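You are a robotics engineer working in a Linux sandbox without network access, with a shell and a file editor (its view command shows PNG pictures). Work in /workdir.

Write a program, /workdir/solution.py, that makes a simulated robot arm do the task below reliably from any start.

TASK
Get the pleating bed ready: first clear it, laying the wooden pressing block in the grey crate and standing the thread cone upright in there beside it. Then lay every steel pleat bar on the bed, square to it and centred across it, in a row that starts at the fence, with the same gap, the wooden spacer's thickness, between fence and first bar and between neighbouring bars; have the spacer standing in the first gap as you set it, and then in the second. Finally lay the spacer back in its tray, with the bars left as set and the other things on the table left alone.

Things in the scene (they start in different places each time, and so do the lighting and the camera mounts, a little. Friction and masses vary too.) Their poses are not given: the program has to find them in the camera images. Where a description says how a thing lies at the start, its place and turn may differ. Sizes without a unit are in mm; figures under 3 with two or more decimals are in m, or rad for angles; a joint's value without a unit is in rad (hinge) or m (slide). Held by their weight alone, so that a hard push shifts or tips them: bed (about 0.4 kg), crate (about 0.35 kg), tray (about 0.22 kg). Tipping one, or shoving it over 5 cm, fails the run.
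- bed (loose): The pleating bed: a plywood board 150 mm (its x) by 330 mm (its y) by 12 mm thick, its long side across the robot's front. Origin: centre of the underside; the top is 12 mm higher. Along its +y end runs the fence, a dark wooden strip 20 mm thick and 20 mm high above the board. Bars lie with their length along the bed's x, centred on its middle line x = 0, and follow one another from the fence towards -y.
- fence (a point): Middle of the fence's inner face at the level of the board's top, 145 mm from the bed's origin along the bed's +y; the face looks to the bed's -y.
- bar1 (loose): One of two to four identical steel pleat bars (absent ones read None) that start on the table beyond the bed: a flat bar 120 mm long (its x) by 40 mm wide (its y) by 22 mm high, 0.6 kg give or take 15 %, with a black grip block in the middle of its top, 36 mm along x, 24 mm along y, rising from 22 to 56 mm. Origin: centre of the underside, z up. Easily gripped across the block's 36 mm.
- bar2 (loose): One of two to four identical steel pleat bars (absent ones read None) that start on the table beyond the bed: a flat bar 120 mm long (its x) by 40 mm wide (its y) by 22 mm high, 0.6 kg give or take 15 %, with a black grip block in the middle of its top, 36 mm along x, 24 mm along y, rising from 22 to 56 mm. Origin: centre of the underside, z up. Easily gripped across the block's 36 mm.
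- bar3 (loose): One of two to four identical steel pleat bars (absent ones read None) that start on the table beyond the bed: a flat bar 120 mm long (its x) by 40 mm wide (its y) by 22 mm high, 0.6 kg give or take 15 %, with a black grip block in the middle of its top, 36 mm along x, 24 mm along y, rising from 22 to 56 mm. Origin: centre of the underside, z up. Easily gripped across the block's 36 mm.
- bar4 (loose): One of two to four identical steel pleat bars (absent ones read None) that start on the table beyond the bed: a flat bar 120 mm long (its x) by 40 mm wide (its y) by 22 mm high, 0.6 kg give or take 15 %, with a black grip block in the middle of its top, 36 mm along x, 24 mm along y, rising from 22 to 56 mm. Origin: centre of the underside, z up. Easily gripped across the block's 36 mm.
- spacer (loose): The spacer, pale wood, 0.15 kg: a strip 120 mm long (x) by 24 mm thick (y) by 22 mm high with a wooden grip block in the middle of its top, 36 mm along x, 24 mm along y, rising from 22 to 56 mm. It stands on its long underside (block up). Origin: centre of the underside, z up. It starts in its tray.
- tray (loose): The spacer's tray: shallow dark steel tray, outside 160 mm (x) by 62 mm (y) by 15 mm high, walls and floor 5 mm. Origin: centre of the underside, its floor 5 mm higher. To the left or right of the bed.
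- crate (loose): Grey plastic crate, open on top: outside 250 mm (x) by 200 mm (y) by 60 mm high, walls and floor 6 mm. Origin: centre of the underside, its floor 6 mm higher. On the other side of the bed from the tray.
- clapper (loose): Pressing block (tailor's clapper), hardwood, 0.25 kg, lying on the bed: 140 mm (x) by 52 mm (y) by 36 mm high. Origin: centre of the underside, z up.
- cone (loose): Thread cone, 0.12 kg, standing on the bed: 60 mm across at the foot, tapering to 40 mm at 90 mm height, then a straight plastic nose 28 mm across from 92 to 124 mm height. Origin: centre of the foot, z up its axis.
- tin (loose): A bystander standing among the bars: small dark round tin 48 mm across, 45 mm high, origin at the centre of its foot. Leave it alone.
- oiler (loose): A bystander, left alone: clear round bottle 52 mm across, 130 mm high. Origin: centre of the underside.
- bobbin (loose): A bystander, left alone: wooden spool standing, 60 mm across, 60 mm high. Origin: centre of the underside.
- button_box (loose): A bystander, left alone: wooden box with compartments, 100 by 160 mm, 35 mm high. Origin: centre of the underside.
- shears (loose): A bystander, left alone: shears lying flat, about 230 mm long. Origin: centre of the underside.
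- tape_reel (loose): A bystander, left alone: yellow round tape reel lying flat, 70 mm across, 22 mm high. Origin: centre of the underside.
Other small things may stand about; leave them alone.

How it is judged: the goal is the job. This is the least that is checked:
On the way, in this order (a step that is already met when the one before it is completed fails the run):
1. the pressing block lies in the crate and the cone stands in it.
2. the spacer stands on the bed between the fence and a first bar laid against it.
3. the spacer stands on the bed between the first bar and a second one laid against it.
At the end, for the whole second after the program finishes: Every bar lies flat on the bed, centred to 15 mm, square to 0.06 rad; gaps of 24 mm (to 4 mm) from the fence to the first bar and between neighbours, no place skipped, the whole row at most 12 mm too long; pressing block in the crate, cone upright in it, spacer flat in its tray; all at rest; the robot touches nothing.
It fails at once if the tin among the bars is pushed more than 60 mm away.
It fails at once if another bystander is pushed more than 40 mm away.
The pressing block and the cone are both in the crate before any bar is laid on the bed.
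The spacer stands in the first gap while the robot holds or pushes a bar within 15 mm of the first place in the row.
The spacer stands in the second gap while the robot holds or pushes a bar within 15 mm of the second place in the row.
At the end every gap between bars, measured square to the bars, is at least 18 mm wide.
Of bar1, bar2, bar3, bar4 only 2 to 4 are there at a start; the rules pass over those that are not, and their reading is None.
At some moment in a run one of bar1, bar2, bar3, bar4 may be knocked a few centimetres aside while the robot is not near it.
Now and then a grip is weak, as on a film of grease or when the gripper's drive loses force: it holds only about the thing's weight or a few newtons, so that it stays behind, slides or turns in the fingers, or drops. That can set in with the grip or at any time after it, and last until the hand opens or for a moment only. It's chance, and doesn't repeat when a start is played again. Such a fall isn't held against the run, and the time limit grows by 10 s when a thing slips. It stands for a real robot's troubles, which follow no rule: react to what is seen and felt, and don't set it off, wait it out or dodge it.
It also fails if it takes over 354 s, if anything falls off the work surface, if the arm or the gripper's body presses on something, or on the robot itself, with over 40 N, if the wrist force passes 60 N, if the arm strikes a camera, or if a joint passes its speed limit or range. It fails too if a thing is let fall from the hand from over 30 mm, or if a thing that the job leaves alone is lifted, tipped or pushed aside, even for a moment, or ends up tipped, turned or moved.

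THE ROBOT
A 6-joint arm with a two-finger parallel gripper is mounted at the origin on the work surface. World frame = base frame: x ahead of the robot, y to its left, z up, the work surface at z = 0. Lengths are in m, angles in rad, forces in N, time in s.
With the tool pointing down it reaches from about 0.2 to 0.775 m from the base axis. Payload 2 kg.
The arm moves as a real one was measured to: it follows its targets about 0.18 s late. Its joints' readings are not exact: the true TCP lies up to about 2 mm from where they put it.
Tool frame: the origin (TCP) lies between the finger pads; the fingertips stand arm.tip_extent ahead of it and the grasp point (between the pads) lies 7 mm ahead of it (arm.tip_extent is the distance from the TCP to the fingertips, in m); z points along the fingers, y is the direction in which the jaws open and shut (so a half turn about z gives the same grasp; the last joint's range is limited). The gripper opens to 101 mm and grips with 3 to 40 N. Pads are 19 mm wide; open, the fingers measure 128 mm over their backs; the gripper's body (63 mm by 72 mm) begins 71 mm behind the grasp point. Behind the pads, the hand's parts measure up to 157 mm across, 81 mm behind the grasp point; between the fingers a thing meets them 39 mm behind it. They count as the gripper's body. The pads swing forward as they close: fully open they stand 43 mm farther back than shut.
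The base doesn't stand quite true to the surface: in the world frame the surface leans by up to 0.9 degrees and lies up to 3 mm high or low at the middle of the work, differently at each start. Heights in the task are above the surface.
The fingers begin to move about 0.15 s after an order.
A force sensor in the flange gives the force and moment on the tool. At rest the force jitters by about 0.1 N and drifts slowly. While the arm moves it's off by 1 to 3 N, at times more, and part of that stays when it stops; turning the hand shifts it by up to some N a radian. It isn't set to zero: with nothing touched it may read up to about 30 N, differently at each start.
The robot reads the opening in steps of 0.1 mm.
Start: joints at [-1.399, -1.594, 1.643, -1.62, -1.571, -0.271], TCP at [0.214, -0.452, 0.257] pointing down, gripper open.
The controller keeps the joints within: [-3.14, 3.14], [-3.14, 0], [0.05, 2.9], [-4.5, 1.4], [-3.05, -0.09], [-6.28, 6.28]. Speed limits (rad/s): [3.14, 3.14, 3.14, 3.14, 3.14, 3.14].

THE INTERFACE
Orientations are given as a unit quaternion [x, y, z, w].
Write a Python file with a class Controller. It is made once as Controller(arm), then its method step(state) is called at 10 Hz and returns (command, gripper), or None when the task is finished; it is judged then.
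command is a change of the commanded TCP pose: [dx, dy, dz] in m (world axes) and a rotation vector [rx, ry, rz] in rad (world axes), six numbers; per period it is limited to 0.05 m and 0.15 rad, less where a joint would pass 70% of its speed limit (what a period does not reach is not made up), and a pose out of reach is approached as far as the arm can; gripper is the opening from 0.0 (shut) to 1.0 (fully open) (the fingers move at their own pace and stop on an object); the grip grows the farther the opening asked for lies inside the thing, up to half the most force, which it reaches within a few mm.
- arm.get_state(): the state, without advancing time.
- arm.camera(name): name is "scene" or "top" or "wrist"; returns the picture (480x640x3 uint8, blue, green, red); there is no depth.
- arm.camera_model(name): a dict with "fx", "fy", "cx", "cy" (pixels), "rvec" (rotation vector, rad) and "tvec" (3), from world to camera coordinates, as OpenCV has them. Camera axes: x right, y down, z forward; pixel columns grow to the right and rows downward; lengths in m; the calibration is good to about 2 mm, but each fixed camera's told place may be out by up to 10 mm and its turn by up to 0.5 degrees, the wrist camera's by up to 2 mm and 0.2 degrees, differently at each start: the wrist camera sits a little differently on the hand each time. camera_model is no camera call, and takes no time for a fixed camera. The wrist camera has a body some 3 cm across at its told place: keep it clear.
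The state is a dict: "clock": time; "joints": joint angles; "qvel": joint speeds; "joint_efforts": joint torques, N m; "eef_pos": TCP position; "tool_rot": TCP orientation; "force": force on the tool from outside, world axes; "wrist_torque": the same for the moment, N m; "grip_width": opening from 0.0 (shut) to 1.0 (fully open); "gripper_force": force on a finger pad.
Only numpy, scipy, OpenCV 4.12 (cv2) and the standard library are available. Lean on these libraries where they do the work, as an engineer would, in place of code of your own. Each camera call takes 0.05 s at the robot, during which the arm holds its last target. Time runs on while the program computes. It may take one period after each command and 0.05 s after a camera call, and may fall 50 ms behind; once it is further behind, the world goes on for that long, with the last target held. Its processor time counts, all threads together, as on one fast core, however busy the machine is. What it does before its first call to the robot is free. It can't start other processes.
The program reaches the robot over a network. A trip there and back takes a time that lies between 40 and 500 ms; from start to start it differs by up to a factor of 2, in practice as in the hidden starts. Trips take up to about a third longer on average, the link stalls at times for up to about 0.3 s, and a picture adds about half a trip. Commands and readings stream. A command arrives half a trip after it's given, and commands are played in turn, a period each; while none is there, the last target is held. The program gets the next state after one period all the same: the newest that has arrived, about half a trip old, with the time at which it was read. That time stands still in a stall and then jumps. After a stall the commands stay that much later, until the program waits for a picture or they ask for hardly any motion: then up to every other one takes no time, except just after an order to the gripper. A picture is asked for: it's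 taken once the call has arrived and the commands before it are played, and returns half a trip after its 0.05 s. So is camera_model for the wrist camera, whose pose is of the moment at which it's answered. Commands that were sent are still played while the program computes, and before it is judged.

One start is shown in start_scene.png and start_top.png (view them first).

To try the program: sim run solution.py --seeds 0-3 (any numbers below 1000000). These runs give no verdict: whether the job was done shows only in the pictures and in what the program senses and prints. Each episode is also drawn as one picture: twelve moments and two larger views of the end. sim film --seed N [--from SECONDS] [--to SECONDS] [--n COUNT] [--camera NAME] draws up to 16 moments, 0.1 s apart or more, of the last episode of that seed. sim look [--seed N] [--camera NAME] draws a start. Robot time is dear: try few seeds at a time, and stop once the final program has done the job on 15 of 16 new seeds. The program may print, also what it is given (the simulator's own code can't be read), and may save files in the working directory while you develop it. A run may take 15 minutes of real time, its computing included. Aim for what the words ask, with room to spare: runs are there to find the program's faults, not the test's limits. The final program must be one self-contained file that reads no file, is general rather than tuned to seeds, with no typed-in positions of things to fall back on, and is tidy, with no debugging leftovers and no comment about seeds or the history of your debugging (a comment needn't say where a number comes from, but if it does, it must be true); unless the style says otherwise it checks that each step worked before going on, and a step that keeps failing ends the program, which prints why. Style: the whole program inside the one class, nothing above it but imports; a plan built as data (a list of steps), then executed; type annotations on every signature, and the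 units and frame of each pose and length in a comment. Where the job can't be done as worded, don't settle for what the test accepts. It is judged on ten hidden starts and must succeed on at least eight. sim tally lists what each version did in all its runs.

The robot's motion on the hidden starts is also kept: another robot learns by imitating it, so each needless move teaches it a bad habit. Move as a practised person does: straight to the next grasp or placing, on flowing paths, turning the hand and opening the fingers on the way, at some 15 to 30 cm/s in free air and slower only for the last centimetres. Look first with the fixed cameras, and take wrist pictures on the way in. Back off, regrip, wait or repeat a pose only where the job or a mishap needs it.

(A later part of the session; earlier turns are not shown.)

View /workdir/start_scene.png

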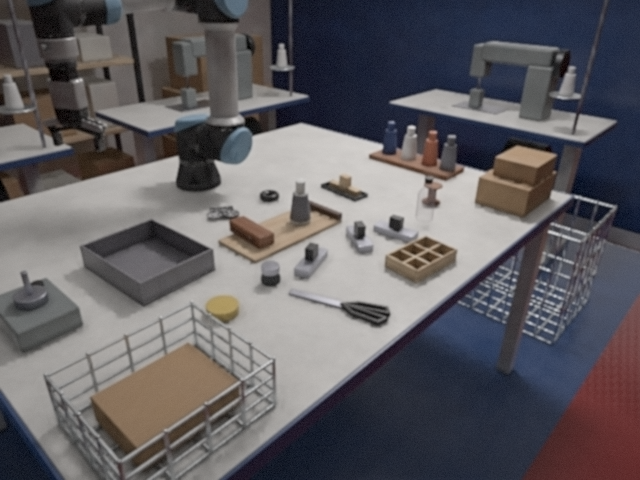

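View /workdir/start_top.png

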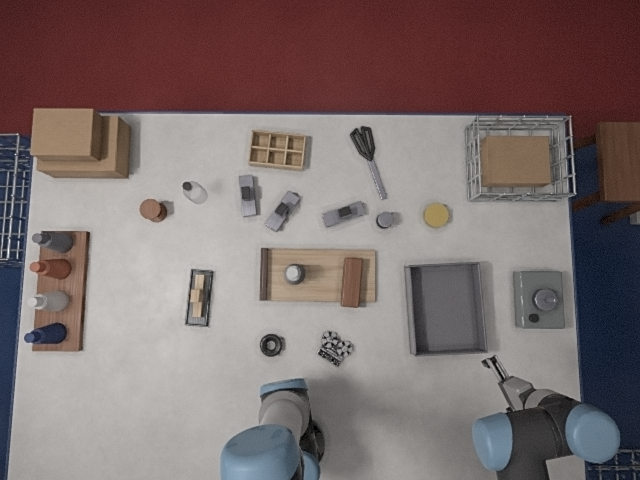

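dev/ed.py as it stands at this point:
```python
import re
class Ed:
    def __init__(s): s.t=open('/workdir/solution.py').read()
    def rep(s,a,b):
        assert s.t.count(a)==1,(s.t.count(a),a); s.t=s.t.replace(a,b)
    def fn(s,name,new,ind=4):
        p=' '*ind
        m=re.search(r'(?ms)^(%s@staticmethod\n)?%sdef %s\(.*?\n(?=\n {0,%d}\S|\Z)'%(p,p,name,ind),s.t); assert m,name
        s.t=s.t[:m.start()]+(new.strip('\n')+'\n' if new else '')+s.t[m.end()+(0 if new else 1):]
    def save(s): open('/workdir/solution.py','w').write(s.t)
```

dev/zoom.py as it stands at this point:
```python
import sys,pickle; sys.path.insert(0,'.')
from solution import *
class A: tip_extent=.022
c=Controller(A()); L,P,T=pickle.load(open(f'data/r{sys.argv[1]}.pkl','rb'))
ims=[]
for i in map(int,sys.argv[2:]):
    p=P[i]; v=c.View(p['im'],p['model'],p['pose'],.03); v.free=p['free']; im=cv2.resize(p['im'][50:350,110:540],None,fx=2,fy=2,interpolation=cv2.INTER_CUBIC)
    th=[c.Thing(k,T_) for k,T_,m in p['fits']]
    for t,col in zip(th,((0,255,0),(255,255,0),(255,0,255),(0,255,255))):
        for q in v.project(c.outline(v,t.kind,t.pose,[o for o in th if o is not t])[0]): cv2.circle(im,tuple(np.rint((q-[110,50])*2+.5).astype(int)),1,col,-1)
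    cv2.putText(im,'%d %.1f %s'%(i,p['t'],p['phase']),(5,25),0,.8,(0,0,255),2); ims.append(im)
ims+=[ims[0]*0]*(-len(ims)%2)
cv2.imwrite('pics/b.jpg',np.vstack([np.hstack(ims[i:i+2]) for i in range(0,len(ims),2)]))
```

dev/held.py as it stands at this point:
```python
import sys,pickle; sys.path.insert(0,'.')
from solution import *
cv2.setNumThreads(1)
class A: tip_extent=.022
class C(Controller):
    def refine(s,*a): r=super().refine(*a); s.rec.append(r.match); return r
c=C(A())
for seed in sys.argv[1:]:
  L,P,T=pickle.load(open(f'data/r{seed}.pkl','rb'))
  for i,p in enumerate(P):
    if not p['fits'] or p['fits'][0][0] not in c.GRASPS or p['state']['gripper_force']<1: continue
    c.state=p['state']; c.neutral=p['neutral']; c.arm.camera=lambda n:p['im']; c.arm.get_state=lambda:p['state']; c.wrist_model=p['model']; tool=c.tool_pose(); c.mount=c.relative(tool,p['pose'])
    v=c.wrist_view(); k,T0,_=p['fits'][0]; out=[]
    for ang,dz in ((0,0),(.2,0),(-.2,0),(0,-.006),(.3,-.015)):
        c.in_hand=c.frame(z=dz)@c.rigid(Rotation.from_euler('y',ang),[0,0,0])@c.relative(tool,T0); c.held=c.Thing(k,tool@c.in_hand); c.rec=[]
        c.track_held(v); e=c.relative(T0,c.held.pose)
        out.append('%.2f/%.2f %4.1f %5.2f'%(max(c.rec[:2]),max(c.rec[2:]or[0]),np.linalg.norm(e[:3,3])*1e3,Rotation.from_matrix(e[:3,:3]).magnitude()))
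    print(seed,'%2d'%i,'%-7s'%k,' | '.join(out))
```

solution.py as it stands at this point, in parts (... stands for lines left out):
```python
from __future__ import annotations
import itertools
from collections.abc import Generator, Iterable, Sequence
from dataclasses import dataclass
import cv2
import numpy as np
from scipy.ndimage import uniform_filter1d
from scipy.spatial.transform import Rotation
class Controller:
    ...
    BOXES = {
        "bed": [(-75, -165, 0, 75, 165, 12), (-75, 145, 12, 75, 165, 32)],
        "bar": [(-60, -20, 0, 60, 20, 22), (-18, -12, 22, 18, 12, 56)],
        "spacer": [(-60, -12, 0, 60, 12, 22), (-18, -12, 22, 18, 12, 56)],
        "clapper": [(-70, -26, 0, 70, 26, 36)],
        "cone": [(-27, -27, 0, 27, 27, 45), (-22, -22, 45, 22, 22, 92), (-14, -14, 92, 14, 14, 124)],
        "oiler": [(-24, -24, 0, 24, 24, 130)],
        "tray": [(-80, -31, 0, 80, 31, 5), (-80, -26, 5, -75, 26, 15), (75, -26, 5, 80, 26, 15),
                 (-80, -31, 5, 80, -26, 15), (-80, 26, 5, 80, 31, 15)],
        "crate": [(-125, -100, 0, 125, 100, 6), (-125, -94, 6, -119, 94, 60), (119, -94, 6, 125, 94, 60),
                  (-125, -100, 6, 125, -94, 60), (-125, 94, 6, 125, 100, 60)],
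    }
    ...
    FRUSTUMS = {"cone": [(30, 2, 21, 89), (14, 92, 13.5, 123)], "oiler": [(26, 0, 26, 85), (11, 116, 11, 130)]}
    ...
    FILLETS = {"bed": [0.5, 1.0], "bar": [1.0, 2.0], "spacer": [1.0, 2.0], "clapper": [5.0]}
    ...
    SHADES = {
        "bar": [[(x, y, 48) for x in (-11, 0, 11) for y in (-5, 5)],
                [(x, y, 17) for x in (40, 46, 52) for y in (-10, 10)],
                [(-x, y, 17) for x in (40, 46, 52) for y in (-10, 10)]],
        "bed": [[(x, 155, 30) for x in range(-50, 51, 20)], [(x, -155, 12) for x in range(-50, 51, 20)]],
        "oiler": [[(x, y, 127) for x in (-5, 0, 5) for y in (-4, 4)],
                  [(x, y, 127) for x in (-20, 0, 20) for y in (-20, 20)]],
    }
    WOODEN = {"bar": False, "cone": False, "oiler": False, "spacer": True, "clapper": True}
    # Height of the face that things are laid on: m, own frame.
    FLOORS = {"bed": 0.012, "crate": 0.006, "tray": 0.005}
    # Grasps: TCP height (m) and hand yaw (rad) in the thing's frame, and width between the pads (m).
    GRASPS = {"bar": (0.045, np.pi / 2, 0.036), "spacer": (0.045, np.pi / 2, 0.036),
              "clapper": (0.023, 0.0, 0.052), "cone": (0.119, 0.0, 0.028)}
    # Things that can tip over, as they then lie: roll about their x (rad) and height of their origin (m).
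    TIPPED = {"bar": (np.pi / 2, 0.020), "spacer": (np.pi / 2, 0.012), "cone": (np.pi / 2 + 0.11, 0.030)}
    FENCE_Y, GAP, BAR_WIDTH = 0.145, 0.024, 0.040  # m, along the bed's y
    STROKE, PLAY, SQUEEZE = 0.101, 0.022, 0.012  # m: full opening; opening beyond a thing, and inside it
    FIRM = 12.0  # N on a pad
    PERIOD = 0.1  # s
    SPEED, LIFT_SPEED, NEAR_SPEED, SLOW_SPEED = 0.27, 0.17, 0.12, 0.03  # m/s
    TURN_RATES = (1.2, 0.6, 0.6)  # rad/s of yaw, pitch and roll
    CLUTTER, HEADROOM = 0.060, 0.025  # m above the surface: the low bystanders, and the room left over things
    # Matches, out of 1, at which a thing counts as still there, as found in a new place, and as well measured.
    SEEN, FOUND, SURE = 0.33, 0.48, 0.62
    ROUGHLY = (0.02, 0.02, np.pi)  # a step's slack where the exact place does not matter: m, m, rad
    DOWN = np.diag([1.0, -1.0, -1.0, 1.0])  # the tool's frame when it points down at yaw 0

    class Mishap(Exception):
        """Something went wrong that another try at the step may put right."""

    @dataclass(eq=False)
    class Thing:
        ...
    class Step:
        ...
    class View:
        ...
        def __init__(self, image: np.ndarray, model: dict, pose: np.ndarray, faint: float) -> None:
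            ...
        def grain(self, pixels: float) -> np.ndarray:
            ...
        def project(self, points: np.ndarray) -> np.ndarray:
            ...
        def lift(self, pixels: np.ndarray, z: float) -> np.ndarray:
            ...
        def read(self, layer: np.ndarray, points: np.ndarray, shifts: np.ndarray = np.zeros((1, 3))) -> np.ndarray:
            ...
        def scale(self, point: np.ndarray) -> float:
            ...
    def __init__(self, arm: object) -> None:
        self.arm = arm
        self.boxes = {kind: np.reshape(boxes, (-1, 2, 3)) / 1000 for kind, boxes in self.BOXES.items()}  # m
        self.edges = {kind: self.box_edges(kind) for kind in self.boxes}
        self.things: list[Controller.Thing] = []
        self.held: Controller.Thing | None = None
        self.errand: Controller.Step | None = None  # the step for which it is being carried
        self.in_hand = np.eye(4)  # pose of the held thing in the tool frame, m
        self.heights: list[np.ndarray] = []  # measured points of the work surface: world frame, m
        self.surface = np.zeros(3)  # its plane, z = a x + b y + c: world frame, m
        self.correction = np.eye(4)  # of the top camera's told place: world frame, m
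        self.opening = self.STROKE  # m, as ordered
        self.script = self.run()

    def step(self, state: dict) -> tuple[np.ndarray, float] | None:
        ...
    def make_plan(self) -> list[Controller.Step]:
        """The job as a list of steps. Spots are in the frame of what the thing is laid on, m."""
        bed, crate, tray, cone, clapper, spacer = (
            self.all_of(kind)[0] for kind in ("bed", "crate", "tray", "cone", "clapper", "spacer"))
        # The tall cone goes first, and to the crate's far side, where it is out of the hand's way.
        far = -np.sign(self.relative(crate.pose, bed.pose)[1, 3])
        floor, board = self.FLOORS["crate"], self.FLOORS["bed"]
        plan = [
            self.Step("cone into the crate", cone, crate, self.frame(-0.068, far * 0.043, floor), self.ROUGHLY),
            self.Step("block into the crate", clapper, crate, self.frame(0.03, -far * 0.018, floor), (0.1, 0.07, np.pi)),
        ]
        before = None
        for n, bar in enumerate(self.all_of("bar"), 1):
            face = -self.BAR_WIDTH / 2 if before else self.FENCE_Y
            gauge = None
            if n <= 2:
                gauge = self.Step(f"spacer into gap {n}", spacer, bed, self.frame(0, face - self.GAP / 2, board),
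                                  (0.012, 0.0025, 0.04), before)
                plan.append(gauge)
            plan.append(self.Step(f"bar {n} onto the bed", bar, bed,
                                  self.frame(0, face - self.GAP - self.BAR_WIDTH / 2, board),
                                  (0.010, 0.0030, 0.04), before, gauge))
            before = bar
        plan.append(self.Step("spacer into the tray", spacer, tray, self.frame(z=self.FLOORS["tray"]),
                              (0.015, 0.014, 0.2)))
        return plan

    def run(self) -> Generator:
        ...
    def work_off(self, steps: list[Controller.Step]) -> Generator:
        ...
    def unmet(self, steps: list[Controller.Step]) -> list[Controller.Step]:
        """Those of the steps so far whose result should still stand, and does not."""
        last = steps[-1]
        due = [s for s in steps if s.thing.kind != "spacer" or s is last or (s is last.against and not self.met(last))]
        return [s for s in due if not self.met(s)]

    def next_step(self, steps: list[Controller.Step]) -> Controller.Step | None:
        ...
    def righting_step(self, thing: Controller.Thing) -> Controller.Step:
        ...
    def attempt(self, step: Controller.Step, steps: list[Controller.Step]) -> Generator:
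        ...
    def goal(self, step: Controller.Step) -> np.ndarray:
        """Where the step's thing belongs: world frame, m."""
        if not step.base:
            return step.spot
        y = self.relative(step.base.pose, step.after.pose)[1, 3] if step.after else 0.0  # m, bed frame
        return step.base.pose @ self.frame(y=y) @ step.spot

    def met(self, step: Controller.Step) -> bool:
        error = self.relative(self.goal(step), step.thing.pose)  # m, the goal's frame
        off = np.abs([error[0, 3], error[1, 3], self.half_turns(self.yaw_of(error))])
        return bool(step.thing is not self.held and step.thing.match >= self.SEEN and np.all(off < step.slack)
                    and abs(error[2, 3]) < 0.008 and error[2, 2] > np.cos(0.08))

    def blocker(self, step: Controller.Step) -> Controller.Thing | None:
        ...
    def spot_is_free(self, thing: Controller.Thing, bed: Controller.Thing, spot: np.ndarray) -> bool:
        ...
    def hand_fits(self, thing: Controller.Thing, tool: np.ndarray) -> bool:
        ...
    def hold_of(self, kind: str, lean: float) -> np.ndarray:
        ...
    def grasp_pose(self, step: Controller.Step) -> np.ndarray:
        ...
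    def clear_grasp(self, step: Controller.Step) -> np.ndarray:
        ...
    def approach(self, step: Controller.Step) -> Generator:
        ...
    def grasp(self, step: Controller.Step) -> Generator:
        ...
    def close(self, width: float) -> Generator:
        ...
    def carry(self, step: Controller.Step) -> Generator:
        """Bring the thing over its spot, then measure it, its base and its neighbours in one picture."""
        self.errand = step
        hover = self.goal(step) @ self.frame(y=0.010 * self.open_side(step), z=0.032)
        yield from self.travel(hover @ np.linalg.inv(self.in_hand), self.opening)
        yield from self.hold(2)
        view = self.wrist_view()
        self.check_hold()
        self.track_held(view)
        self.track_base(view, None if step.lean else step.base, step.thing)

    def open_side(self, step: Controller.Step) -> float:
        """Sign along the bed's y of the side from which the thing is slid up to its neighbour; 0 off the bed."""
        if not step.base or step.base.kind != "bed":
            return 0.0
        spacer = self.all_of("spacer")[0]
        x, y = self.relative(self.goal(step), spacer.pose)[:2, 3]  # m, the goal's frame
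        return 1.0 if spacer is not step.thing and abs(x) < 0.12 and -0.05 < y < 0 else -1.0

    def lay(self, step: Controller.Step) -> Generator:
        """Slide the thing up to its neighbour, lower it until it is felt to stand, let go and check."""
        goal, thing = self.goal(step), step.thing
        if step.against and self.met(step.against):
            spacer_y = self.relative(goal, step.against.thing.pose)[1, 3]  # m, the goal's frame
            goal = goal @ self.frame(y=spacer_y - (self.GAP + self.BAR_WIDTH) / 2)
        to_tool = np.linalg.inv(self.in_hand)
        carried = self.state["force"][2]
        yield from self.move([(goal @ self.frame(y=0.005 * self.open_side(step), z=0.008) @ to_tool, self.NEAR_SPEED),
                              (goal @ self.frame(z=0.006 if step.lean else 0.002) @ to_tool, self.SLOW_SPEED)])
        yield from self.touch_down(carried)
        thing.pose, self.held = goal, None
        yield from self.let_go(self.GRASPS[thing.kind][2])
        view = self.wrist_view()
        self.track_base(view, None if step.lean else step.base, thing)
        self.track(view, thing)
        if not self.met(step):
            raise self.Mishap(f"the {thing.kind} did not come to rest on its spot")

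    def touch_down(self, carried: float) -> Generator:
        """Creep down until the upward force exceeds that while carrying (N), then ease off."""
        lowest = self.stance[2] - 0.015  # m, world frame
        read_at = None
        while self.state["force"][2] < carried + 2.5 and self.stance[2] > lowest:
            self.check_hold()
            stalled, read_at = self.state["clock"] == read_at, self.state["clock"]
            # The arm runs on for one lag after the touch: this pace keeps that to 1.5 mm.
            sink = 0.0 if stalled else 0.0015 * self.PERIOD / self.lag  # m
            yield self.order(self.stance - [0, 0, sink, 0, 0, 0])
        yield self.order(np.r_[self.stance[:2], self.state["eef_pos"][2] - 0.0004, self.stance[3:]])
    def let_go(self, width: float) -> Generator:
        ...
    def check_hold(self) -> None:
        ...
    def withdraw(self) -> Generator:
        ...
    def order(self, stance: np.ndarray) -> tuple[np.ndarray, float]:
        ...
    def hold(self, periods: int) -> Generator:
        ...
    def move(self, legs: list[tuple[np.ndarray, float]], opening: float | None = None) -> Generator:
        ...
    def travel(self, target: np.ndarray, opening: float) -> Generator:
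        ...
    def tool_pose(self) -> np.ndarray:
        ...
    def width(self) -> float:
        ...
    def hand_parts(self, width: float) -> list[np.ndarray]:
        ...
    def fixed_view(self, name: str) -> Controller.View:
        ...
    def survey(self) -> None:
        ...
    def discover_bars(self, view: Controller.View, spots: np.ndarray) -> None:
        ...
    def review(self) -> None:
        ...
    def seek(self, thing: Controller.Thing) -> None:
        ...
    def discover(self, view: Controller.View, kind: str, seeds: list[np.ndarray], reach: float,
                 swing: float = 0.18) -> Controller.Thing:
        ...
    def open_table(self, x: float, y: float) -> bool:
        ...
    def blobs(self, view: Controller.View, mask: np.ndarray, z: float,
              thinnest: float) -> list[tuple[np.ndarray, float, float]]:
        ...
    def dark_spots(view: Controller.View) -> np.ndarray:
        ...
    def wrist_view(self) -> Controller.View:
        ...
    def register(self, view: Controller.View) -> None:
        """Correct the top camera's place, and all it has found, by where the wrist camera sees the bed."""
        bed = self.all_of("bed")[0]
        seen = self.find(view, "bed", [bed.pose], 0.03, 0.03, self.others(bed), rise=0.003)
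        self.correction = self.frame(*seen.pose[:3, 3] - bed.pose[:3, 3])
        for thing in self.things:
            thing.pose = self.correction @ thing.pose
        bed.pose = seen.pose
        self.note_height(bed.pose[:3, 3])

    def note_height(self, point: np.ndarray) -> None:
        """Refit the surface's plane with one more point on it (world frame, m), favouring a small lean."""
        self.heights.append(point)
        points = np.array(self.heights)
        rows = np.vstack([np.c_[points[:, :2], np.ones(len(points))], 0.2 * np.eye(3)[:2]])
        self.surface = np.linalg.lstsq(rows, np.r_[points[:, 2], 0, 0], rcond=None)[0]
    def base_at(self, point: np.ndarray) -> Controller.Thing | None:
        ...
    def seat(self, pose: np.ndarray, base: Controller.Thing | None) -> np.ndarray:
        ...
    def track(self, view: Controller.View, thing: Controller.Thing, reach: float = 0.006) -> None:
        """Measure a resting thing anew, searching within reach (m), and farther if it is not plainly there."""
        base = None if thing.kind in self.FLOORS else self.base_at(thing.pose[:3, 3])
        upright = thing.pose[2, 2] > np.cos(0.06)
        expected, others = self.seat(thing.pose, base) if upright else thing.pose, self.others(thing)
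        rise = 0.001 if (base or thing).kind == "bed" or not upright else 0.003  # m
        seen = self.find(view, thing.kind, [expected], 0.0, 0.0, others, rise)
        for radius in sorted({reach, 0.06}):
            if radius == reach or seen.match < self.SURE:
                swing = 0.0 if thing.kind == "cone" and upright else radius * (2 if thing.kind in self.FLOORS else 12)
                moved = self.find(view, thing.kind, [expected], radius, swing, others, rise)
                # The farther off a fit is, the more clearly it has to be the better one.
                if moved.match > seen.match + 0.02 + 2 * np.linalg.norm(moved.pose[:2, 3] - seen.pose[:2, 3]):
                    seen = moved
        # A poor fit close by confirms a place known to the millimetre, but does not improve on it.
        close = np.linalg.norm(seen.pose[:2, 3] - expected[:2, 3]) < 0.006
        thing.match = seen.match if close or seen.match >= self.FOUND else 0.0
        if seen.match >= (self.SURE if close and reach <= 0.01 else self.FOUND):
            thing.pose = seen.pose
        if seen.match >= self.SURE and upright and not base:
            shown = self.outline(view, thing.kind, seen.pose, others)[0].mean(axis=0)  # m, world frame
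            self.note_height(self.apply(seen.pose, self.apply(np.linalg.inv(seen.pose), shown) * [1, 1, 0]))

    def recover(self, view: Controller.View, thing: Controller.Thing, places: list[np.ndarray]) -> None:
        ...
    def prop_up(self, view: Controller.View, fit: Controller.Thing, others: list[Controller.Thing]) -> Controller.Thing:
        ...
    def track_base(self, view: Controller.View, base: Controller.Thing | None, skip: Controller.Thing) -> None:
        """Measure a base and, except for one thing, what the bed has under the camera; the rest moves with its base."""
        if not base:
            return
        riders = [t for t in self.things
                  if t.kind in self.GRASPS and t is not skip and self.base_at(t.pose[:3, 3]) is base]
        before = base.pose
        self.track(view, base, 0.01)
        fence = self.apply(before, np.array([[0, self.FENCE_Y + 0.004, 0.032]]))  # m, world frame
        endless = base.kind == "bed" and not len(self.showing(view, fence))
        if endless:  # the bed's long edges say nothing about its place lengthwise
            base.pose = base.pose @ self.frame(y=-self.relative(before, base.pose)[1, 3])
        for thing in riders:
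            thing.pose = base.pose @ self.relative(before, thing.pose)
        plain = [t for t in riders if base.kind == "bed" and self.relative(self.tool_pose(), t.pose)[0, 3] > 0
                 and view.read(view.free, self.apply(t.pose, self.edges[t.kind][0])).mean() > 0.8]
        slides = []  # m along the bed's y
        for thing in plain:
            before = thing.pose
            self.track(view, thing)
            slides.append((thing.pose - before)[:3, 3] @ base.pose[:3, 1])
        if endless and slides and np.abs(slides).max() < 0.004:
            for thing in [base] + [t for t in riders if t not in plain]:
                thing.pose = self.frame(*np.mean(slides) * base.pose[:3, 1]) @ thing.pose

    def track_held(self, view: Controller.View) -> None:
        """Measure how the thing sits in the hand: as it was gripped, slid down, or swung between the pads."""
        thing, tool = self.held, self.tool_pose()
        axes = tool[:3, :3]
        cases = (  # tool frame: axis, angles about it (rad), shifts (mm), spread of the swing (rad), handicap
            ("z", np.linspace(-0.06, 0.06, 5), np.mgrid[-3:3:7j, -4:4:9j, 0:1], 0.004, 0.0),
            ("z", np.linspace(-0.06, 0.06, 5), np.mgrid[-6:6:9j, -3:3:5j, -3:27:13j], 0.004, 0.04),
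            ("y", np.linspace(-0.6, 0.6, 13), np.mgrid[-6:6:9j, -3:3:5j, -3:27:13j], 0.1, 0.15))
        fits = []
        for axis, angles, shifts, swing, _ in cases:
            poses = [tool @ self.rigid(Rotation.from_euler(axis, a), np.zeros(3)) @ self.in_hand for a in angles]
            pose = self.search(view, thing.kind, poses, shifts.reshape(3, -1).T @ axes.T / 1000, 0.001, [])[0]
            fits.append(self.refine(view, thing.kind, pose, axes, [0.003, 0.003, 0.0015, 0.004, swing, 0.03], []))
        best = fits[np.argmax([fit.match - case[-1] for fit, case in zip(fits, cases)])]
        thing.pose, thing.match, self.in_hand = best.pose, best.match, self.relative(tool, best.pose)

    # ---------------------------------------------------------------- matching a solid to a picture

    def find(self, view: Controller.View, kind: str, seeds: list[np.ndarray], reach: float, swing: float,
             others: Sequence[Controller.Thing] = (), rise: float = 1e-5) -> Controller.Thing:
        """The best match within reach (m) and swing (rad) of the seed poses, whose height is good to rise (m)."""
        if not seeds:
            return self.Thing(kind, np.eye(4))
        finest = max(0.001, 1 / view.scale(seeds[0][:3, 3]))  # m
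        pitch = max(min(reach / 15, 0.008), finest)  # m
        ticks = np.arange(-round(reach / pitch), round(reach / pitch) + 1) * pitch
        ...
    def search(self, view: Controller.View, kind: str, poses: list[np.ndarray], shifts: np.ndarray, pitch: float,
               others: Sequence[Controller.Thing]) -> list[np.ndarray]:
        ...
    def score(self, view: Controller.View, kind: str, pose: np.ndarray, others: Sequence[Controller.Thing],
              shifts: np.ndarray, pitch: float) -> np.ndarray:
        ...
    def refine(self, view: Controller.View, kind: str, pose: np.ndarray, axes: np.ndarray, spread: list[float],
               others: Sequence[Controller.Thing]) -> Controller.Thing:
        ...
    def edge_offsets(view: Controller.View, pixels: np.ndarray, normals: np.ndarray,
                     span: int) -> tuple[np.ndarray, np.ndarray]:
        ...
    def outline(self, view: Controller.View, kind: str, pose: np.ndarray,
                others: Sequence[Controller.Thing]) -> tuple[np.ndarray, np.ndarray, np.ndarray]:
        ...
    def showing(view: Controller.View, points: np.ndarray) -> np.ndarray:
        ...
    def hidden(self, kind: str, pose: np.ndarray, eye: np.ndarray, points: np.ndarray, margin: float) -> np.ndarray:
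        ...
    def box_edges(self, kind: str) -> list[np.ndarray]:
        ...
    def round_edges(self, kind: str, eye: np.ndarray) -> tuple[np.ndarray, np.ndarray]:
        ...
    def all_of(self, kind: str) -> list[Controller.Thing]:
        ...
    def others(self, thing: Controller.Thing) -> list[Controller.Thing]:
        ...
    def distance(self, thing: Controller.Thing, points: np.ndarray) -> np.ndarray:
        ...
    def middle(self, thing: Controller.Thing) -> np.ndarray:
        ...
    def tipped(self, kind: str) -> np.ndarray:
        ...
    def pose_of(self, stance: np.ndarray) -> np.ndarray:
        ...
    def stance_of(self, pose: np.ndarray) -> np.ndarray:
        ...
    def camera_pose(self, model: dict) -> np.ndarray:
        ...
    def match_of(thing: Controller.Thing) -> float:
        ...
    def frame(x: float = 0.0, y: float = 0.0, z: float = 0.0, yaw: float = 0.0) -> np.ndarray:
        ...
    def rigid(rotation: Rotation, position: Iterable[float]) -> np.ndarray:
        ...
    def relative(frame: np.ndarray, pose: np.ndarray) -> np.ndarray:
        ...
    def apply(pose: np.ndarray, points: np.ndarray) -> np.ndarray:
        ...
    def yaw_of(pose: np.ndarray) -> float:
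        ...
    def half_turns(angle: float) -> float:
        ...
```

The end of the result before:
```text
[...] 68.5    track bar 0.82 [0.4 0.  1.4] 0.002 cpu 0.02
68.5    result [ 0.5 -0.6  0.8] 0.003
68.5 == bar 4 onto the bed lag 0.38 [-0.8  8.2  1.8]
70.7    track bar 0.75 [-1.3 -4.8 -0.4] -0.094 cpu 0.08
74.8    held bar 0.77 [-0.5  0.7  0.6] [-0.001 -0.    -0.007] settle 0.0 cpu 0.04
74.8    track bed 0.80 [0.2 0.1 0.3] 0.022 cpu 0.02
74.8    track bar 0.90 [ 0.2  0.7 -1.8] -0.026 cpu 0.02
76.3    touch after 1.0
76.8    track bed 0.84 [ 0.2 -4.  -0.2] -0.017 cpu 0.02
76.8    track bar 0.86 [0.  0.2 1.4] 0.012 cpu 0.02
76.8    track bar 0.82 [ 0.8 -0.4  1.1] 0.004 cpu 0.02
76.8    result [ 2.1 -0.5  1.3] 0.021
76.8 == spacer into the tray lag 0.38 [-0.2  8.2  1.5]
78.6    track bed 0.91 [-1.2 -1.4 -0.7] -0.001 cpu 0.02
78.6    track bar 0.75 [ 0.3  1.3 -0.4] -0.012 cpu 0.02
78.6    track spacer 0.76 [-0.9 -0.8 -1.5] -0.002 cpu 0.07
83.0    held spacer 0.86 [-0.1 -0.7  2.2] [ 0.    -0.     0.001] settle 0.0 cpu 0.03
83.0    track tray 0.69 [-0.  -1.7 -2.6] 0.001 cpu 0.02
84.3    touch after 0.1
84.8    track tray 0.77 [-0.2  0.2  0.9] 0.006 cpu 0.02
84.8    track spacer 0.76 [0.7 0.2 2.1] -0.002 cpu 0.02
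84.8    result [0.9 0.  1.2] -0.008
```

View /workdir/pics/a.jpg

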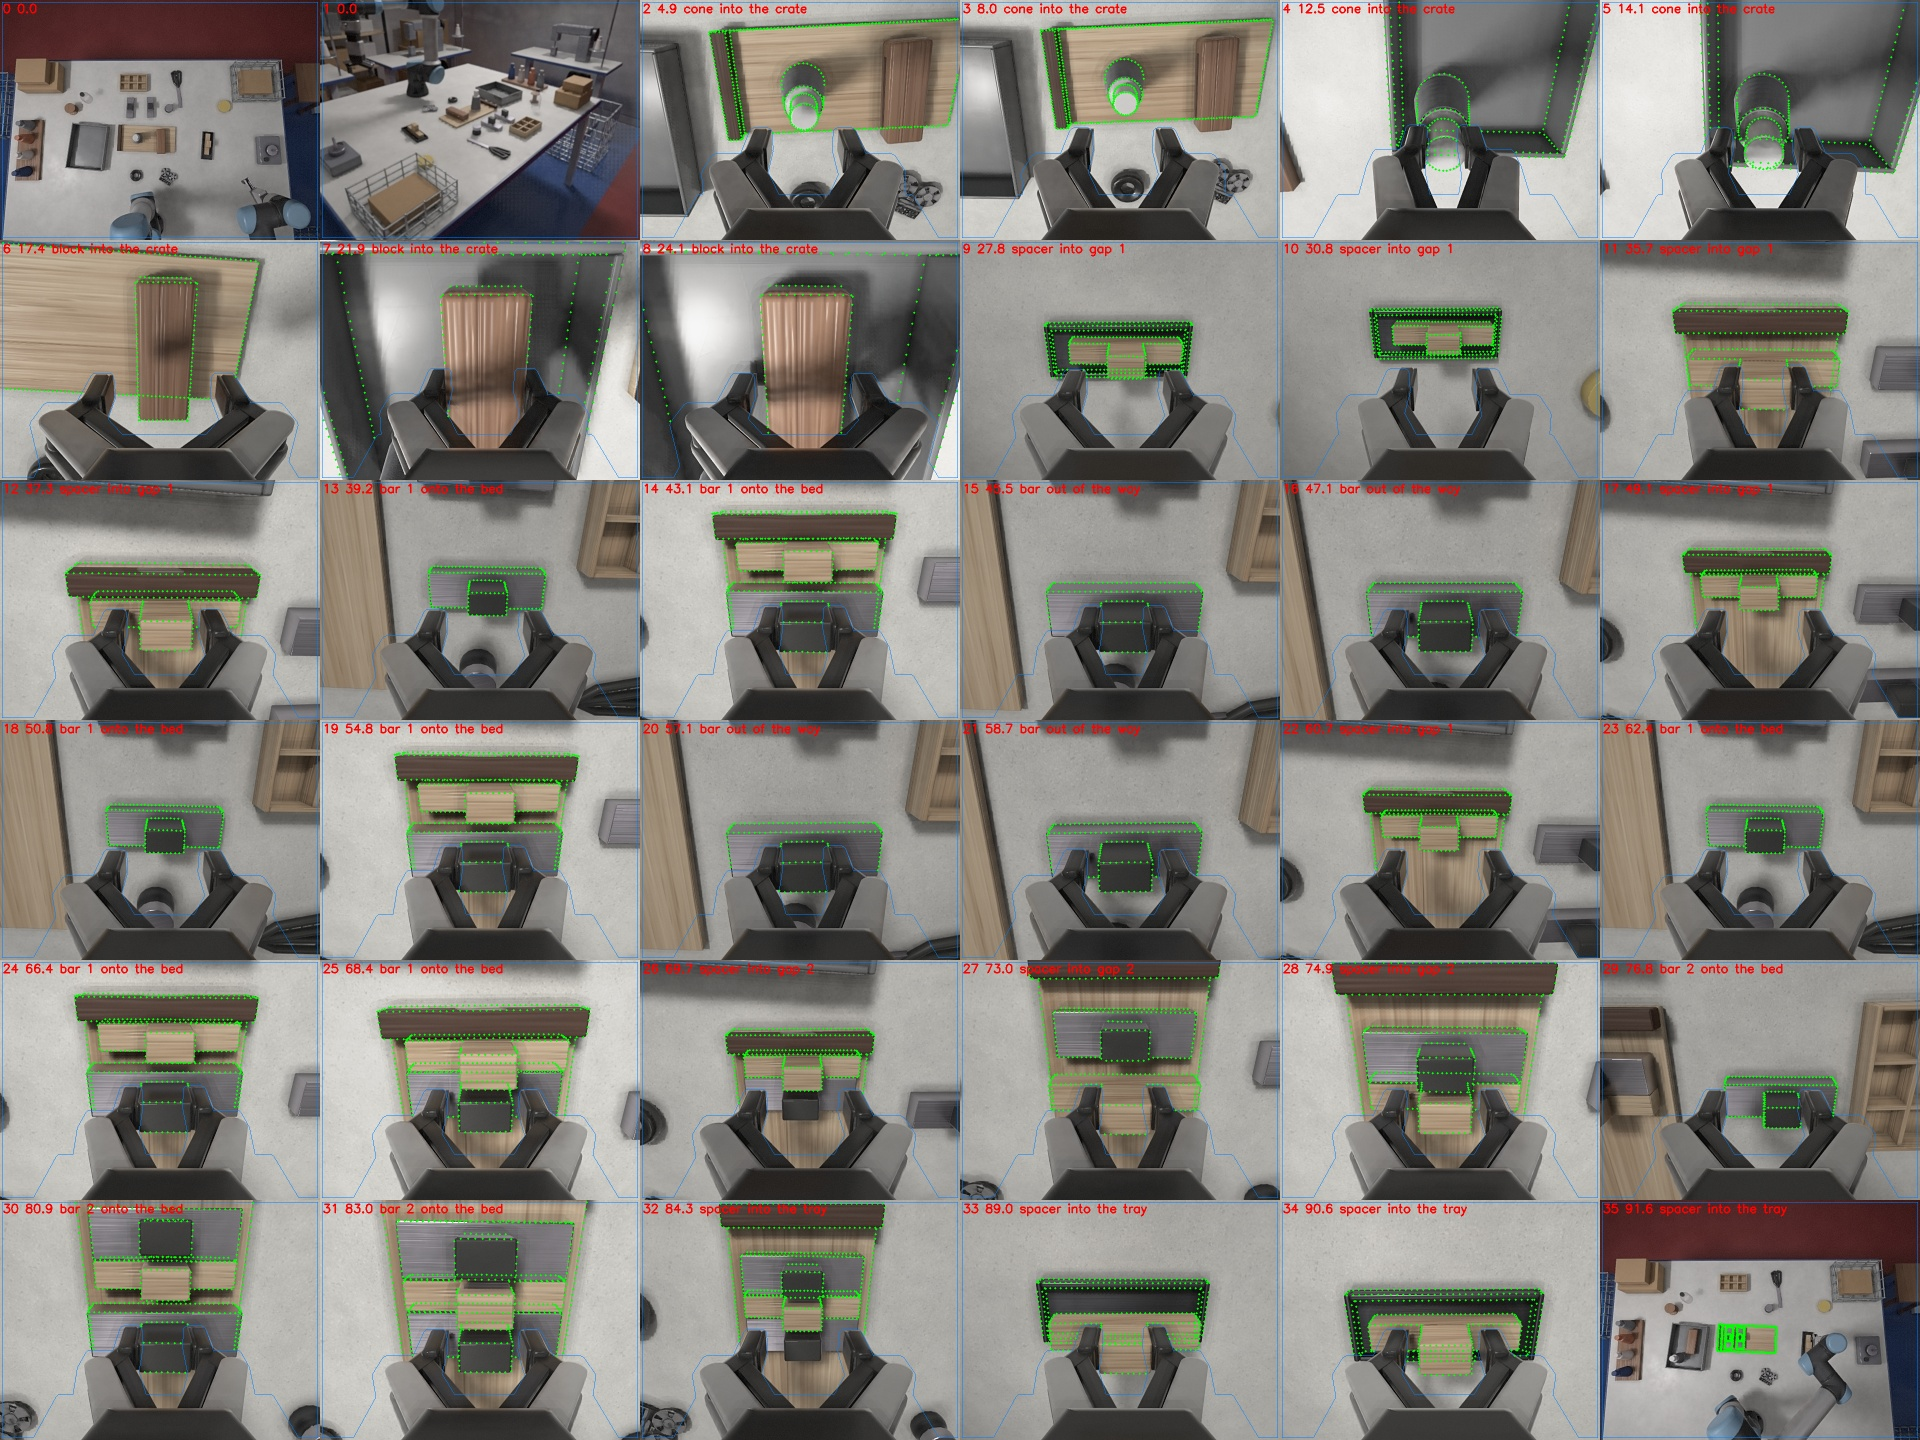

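```bash
cd /workdir; cp data/r5.pkl data/b5.pkl; cp data/r6.pkl data/b6.pkl; cp data/r42.pkl data/b42.pkl; cat > dev/e7.py <<'E'
from ed import Ed
e=Ed()
e.rep("(0.012, 0.0025, 0.04)","(0.012, 0.0035, 0.04)")
e.rep("(0.010, 0.0030, 0.04)","(0.009, 0.0024, 0.035)")
e.rep("        return [s for s in due if not self.met(s)]","        # What has been accepted once gets leeway, so that measuring noise does not undo it.\n        return [s for s in due if not self.met(s, 1.0 if s is last else self.LEEWAY)]")
e.rep("    def met(self, step: Controller.Step) -> bool:\n","    def met(self, step: Controller.Step, leeway: float = 1.0) -> bool:\n        \"\"\"Whether the step's thing stands upright on its spot, to within leeway times the slack.\"\"\"\n")
e.rep("np.all(off < step.slack)","np.all(off / leeway < step.slack)")
e.rep("    DOWN = np.diag","    LEEWAY = 1.4\n    DOWN = np.diag")
e.fn('lay','''
    def lay(self, step: Controller.Step) -> Generator:
        """Slide the thing up to its neighbour, lower it until it is felt to stand, let go and check."""
        goal, thing, side = self.goal(step), step.thing, self.open_side(step)
        if step.against and self.met(step.against, self.LEEWAY):
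            # A spacer that stands proud is pushed home; otherwise the bar goes on until it meets it.
            spacer_y = self.relative(goal, step.against.thing.pose)[1, 3]  # m, the goal's frame
            goal = goal @ self.frame(y=np.clip(spacer_y - (self.GAP + self.BAR_WIDTH) / 2, 0, 0.001) + 0.0003)
        to_tool = np.linalg.inv(self.in_hand)
        short = 0.0025 if side and not step.lean else 0.004  # m above the goal; the bed's height is known best
        carried = self.state["force"][2]
        yield from self.move([(self.frame(z=short + 0.009) @ goal @ self.frame(y=0.008 * side) @ to_tool, self.NEAR_SPEED),
                              (self.frame(z=short) @ goal @ to_tool, self.SLOW_SPEED)])
        yield from self.touch_down(carried)
        felt = (self.tool_pose() @ self.in_hand)[:3, 3]  # m, world frame
        if step.base and not step.lean and abs(felt[2] - goal[2, 3]) < 0.006:
            self.note_height(felt - [0, 0, self.FLOORS[step.base.kind]], 1.5)
        thing.pose, thing.match, self.held = goal, 0.0, None
        yield from self.let_go(self.GRASPS[thing.kind][2])
        view = self.wrist_view()
        self.track_base(view, None if step.lean else step.base, thing)
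        self.track(view, thing)
        if not self.met(step):
            raise self.Mishap(f"the {thing.kind} did not come to rest on its spot")
''')
e.rep("hover = self.goal(step) @ self.frame(y=0.010 * self.open_side(step), z=0.032)","hover = self.frame(z=0.038) @ self.goal(step) @ self.frame(y=0.011 * self.open_side(step))")
e.rep('''        if not step.base or step.base.kind != "bed":
            return 0.0''','''        if step.lean or not step.base or step.base.kind != "bed":
            return 0.0''')
e.rep("up to its neighbour; 0 off the bed.","up to its neighbour, if any.")
e.rep("0.0025 if side and not step.lean else","0.0025 if side else")
e.fn('note_height','''
    def note_height(self, point: np.ndarray, weight: float) -> None:
        """Refit the surface's plane with one more point on it (world frame, m), favouring a small lean."""
        self.heights.append(np.r_[point, weight])
        x, y, z, weights = np.array(self.heights).T
        rows = np.vstack([np.c_[x * weights, y * weights, weights], 0.15 * np.eye(3)[:2]])
        self.surface = np.linalg.lstsq(rows, np.r_[z * weights, 0, 0], rcond=None)[0]
''')
e.rep("self.note_height(bed.pose[:3, 3])","self.note_height(bed.pose[:3, 3], 1.0)")
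e.rep("# measured points of the work surface: world frame, m","# measured points of the work surface (world frame, m), with weights")
e.rep('''        rise = 0.001 if (base or thing).kind == "bed" or not upright else 0.003  # m
''','''        # Only sharp-edged things show their height well; the others' is taken from what is known nearby.
        sharp = thing.kind in ("bed", "bar", "spacer")
        charted = min(np.linalg.norm(point[:2] - expected[:2, 3]) for point in self.heights) < 0.14
        rise = 0.003 if not charted else 0.001 if thing.kind == "bed" else 0.0015 if sharp else 0.0003  # m
''')
e.rep('''        if seen.match >= self.SURE and upright and not base:
            shown = self.outline(view, thing.kind, seen.pose, others)[0].mean(axis=0)  # m, world frame
            self.note_height(self.apply(seen.pose, self.apply(np.linalg.inv(seen.pose), shown) * [1, 1, 0]))
''','''        if seen.match >= self.SURE and upright and (sharp or not charted):
            shown = self.outline(view, thing.kind, seen.pose, others)[0].mean(axis=0)  # m, world frame
            x, y, _ = self.apply(np.linalg.inv(seen.pose), shown)  # m, own frame
            below = np.array([x, y, -self.FLOORS[base.kind] if base else 0.0])
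            self.note_height(self.apply(seen.pose, below), 1.0 if sharp else 0.7)
''')
e.rep('''        if endless:  # the bed's long edges say nothing about its place lengthwise
            base.pose = base.pose @ self.frame(y=-self.relative(before, base.pose)[1, 3])
''','''        if endless:  # the long edges alone show a shove sideways, but not a fine turn or the place lengthwise
            shove = self.relative(before, base.pose)  # m, bed frame
            shoved = abs(shove[0, 3]) > 0.004 or abs(self.yaw_of(shove)) > 0.03
            base.pose = base.pose @ self.frame(y=-shove[1, 3]) if shoved else self.seat(before, None)
''')
e.fn('track_held','''
    def track_held(self, view: Controller.View) -> None:
        """Measure how the thing sits in the hand: as it was gripped, slid down, or swung between the pads."""
        thing, tool = self.held, self.tool_pose()
        axes, turns = tool[:3, :3], np.linspace(-0.06, 0.06, 5)
        sharp = thing.kind in self.SHARP
        gripped = np.mgrid[-4:5, -4:5, -4:5:2] if sharp else np.mgrid[-4:5, -4:5, 0:1]  # mm, tool frame
        slid = np.mgrid[-6:6:9j, -3:3:5j, -3:27:13j]  # mm, tool frame
        # Each case: a tool axis, angles about it (rad), shifts, spread of the swing (rad), handicap in the match.
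        cases = [("z", turns, gripped, 0.004, 0.0), ("z", turns, slid, 0.004, 0.02 if sharp else 0.06),
                 ("y", np.linspace(-0.6, 0.6, 13), slid, 0.1, 0.15)]
        fits = []
        for axis, angles, shifts, swing, handicap in cases:
            poses = [tool @ self.rigid(Rotation.from_euler(axis, a), np.zeros(3)) @ self.in_hand for a in angles]
            for pose in self.search(view, thing.kind, poses, shifts.reshape(3, -1).T @ axes.T / 1000, 0.001, [])[:2]:
                spread = [0.003, 0.003, 0.002 if sharp else 0.0003, 0.004, swing, 0.03]  # m and rad, tool frame
                fits.append(self.refine(view, thing.kind, pose, axes, spread, []))
                fits[-1].match -= handicap
        thing.pose = max(fits, key=self.match_of).pose
        self.in_hand = self.relative(tool, thing.pose)
''')
e.rep('''        # Only sharp-edged things show their height well; the others' is taken from what is known nearby.
        sharp = thing.kind in ("bed", "bar", "spacer")''','''        sharp = thing.kind in self.SHARP''')
e.rep('''    # Height of the face that''','''    SHARP = ("bed", "bar", "spacer")  # crisp enough for one wrist picture to show their height
    # Height of the face that''')
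e.save()
E
(cd dev; python3 e7.py); sed -i "s/for ang,dz in .*/for ang,dz in ((0,0),(0,.003),(0,-.003),(0,-.008),(.3,-.015)):/; s/out.append.*/out.append('%.2f y%4.1f z%4.1f %4.2f'%(max(c.rec[:2]),e[1,3]*1e3,e[2,3]*1e3,Rotation.from_matrix(e[:3,:3]).magnitude()))/" dev/held.py; OMP_NUM_THREADS=1 python3 dev/held.py 0 5 6 42; python3 dev/zoom.py 5 11 12
```

View /workdir/pics/b.jpg

```text
0  3 cone    0.61 y 0.1 z 0.0 0.00 | 0.58 y 0.7 z-3.0 0.03 | 0.61 y-0.3 z 2.9 0.06 | 0.55 y-0.3 z 3.4 0.06 | 0.22 y-0.1 z 4.8 0.03
0  6 clapper 0.82 y 0.0 z 0.1 0.00 | 0.85 y 1.2 z-2.9 0.03 | 0.80 y-0.5 z 3.0 0.00 | 0.64 y 1.0 z-6.5 0.00 | 0.24 y-0.5 z 9.4 0.19
0  9 spacer  0.74 y-0.1 z-0.0 0.00 | 0.74 y-0.1 z-0.1 0.00 | 0.75 y-0.0 z 0.0 0.00 | 0.75 y 0.1 z 0.3 0.01 | 0.29 y-0.2 z 0.0 0.01
0 12 bar     0.84 y 0.1 z 0.3 0.00 | 0.84 y 0.1 z 0.2 0.00 | 0.84 y 0.1 z 0.2 0.00 | 0.85 y 0.2 z 0.5 0.00 | 0.34 y-0.1 z 0.5 0.01
0 15 spacer  0.76 y-0.0 z-0.1 0.00 | 0.76 y-0.1 z-0.1 0.00 | 0.76 y-0.1 z-0.1 0.00 | 0.76 y 0.1 z 0.2 0.00 | 0.25 y-0.2 z-0.0 0.01
0 18 bar     0.85 y-0.1 z-0.2 0.00 | 0.85 y-0.1 z-0.1 0.00 | 0.85 y-0.1 z-0.1 0.00 | 0.85 y-0.1 z 0.0 0.00 | 0.34 y-0.5 z 0.2 0.02
0 21 bar     0.82 y 0.2 z 0.4 0.00 | 0.81 y 0.2 z 0.5 0.00 | 0.81 y 0.2 z 0.5 0.00 | 0.81 y 0.3 z 0.6 0.00 | 0.41 y-0.3 z 0.8 0.02
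0 24 bar     0.80 y 0.1 z 0.3 0.00 | 0.80 y 0.1 z 0.4 0.00 | 0.80 y 0.1 z 0.4 0.00 | 0.80 y 0.2 z 0.5 0.00 | 0.38 y-0.4 z 0.7 0.02
0 27 spacer  0.81 y-0.0 z-0.0 0.00 | 0.79 y-0.0 z 0.0 0.00 | 0.79 y-0.0 z 0.0 0.00 | 0.73 y-0.0 z 0.0 0.00 | 0.44 y-0.1 z 0.2 0.01
5  4 cone    0.62 y 0.3 z 0.0 0.06 | 0.56 y-0.4 z-3.0 0.03 | 0.59 y 0.9 z 3.0 0.06 | 0.65 y 1.0 z 8.0 0.06 | 0.33 y 0.7 z12.3 0.05
5  7 clapper 0.80 y-0.0 z 0.1 0.00 | 0.80 y 1.2 z-2.9 0.02 | 0.81 y 0.4 z 2.8 0.00 | 0.62 y 1.4 z-3.9 0.03 | 0.21 y 0.0 z 1.9 0.03
5 11 spacer  0.64 y-0.1 z-0.1 0.00 | 0.64 y-0.0 z-0.0 0.00 | 0.64 y-0.0 z-0.0 0.00 | 0.61 y-0.1 z-0.1 0.00 | 0.34 y-1.1 z-0.0 0.03
5 14 bar     0.90 y-0.0 z 0.1 0.00 | 0.90 y-0.0 z 0.1 0.00 | 0.90 y-0.0 z 0.1 0.00 | 0.90 y-0.0 z 0.2 0.00 | 0.35 y-0.4 z 0.3 0.01
5 15 bar     0.80 y-0.1 z 0.0 0.00 | 0.80 y-0.1 z 0.0 0.00 | 0.80 y-0.1 z-0.0 0.00 | 0.80 y-0.1 z 0.1 0.00 | 0.36 y-0.8 z 0.1 0.02
5 19 bar     0.86 y-0.0 z 0.1 0.00 | 0.87 y-0.0 z 0.1 0.00 | 0.87 y-0.0 z 0.1 0.00 | 0.87 y 0.0 z 0.2 0.00 | 0.34 y-0.3 z 0.3 0.01
5 20 bar     0.75 y-0.1 z 0.0 0.00 | 0.75 y-0.1 z 0.1 0.00 | 0.75 y-0.1 z 0.1 0.00 | 0.75 y-0.0 z 0.1 0.00 | 0.35 y-0.5 z 0.1 0.01
5 24 bar     0.87 y-0.0 z 0.1 0.00 | 0.87 y-0.1 z 0.1 0.00 | 0.87 y-0.0 z 0.1 0.00 | 0.87 y-0.0 z 0.2 0.00 | 0.35 y-0.3 z 0.3 0.01
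5 27 spacer  0.69 y-0.1 z-0.1 0.00 | 0.69 y-0.1 z-0.1 0.00 | 0.69 y-0.0 z 0.0 0.00 | 0.69 y 0.1 z 0.2 0.00 | 0.28 y-0.3 z 0.1 0.01
5 30 bar     0.89 y-0.0 z 0.0 0.00 | 0.89 y-0.0 z 0.0 0.00 | 0.89 y-0.0 z 0.0 0.00 | 0.89 y 0.0 z 0.1 0.00 | 0.40 y-0.3 z 0.2 0.01
5 33 spacer  0.78 y 0.0 z 0.1 0.00 | 0.79 y-0.0 z-0.0 0.00 | 0.78 y 0.0 z 0.0 0.00 | 0.68 y 0.0 z 0.0 0.00 | 0.41 y-0.1 z-0.0 0.00
6  3 cone    0.72 y 0.0 z 0.0 0.06 | 0.70 y-0.2 z-3.0 0.00 | 0.72 y-0.1 z 3.0 0.03 | 0.62 y-0.0 z 1.0 0.06 | 0.27 y-0.3 z 5.0 0.04
6  6 clapper 0.76 y 0.0 z 0.0 0.00 | 0.77 y 0.5 z-2.9 0.00 | 0.74 y-0.3 z 3.0 0.00 | 0.61 y-0.0 z 0.8 0.00 | 0.28 y-0.3 z 4.5 0.14
6  9 spacer  0.78 y-0.1 z-0.1 0.00 | 0.78 y-0.1 z-0.1 0.00 | 0.78 y-0.1 z-0.1 0.00 | 0.77 y 0.0 z 0.2 0.00 | 0.34 y-0.3 z 0.1 0.01
6 12 bar     0.85 y 0.0 z 0.2 0.00 | 0.85 y 0.0 z 0.2 0.00 | 0.85 y 0.0 z 0.2 0.00 | 0.85 y 0.1 z 0.3 0.00 | 0.24 y-0.1 z 0.5 0.01
6 15 spacer  0.75 y-0.1 z-0.2 0.00 | 0.75 y-0.1 z-0.1 0.00 | 0.75 y-0.1 z-0.1 0.00 | 0.75 y 0.1 z 0.1 0.00 | 0.17 y-0.3 z 0.0 0.01
6 18 bar     0.84 y 0.0 z 0.2 0.00 | 0.84 y 0.1 z 0.3 0.00 | 0.84 y 0.1 z 0.3 0.00 | 0.83 y 0.2 z 0.4 0.00 | 0.30 y-1.0 z 0.4 0.03
6 21 bar     0.82 y 0.1 z 0.3 0.00 | 0.82 y 0.1 z 0.3 0.00 | 0.82 y 0.1 z 0.3 0.00 | 0.82 y 0.2 z 0.5 0.00 | 0.31 y-0.4 z 0.6 0.02
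6 24 bar     0.85 y 0.1 z 0.4 0.00 | 0.85 y 0.2 z 0.4 0.00 | 0.85 y 0.2 z 0.4 0.00 | 0.85 y 0.2 z 0.6 0.00 | 0.39 y-1.0 z 0.3 0.04
6 27 spacer  0.80 y-0.1 z-0.0 0.00 | 0.80 y-0.0 z 0.0 0.00 | 0.80 y-0.0 z 0.0 0.00 | 0.80 y 0.1 z 0.3 0.00 | 0.54 y 0.0 z 0.5 0.01
42  3 cone    0.58 y-0.1 z-4.4 0.00 | 0.65 y-0.1 z-2.9 0.00 | 0.57 y-0.1 z-3.9 0.00 | 0.56 y-0.1 z-3.9 0.00 | 0.24 y 0.1 z-5.2 0.01
42  6 clapper 0.71 y-0.1 z-0.1 0.00 | 0.70 y 0.4 z-2.9 0.00 | 0.75 y 0.6 z 3.0 0.00 | 0.63 y 0.5 z 9.0 0.15 | 0.28 y 0.5 z 9.3 0.15
42 10 spacer  0.75 y-0.3 z-0.8 0.00 | 0.76 y-0.2 z-0.6 0.00 | 0.77 y-0.2 z-0.6 0.00 | 0.71 y-0.3 z-0.7 0.00 | 0.33 y-0.4 z-0.7 0.01
42 13 bar     0.71 y 0.1 z 0.2 0.00 | 0.71 y 0.1 z 0.2 0.00 | 0.73 y 0.2 z 0.5 0.00 | 0.73 y 0.3 z 0.6 0.00 | 0.35 y 0.2 z 0.9 0.01
42 16 spacer  0.78 y 0.0 z 0.0 0.00 | 0.79 y 0.0 z 0.1 0.00 | 0.79 y 0.0 z 0.1 0.00 | 0.79 y 0.1 z 0.2 0.00 | 0.21 y-0.2 z-0.0 0.02
42 19 bar     0.74 y 0.1 z 0.2 0.00 | 0.73 y 0.1 z 0.2 0.00 | 0.73 y 0.2 z 0.3 0.00 | 0.74 y 0.3 z 0.5 0.00 | 0.31 y 0.2 z 0.6 0.00
42 22 bar     0.72 y 0.1 z 0.2 0.00 | 0.72 y 0.1 z 0.1 0.00 | 0.72 y 0.1 z 0.1 0.00 | 0.72 y 0.2 z 0.4 0.00 | 0.33 y 0.4 z-0.4 0.02
42 25 bar     0.77 y 0.0 z 0.1 0.00 | 0.77 y 0.1 z 0.2 0.00 | 0.77 y 0.1 z 0.2 0.00 | 0.77 y 0.1 z 0.3 0.00 | 0.39 y-0.2 z 0.3 0.01
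42 28 spacer  0.85 y 0.1 z 0.2 0.00 | 0.86 y 0.1 z 0.4 0.00 | 0.86 y 0.1 z 0.4 0.00 | 0.73 y 0.1 z 0.2 0.00 | 0.36 y 0.2 z 0.3 0.01
```

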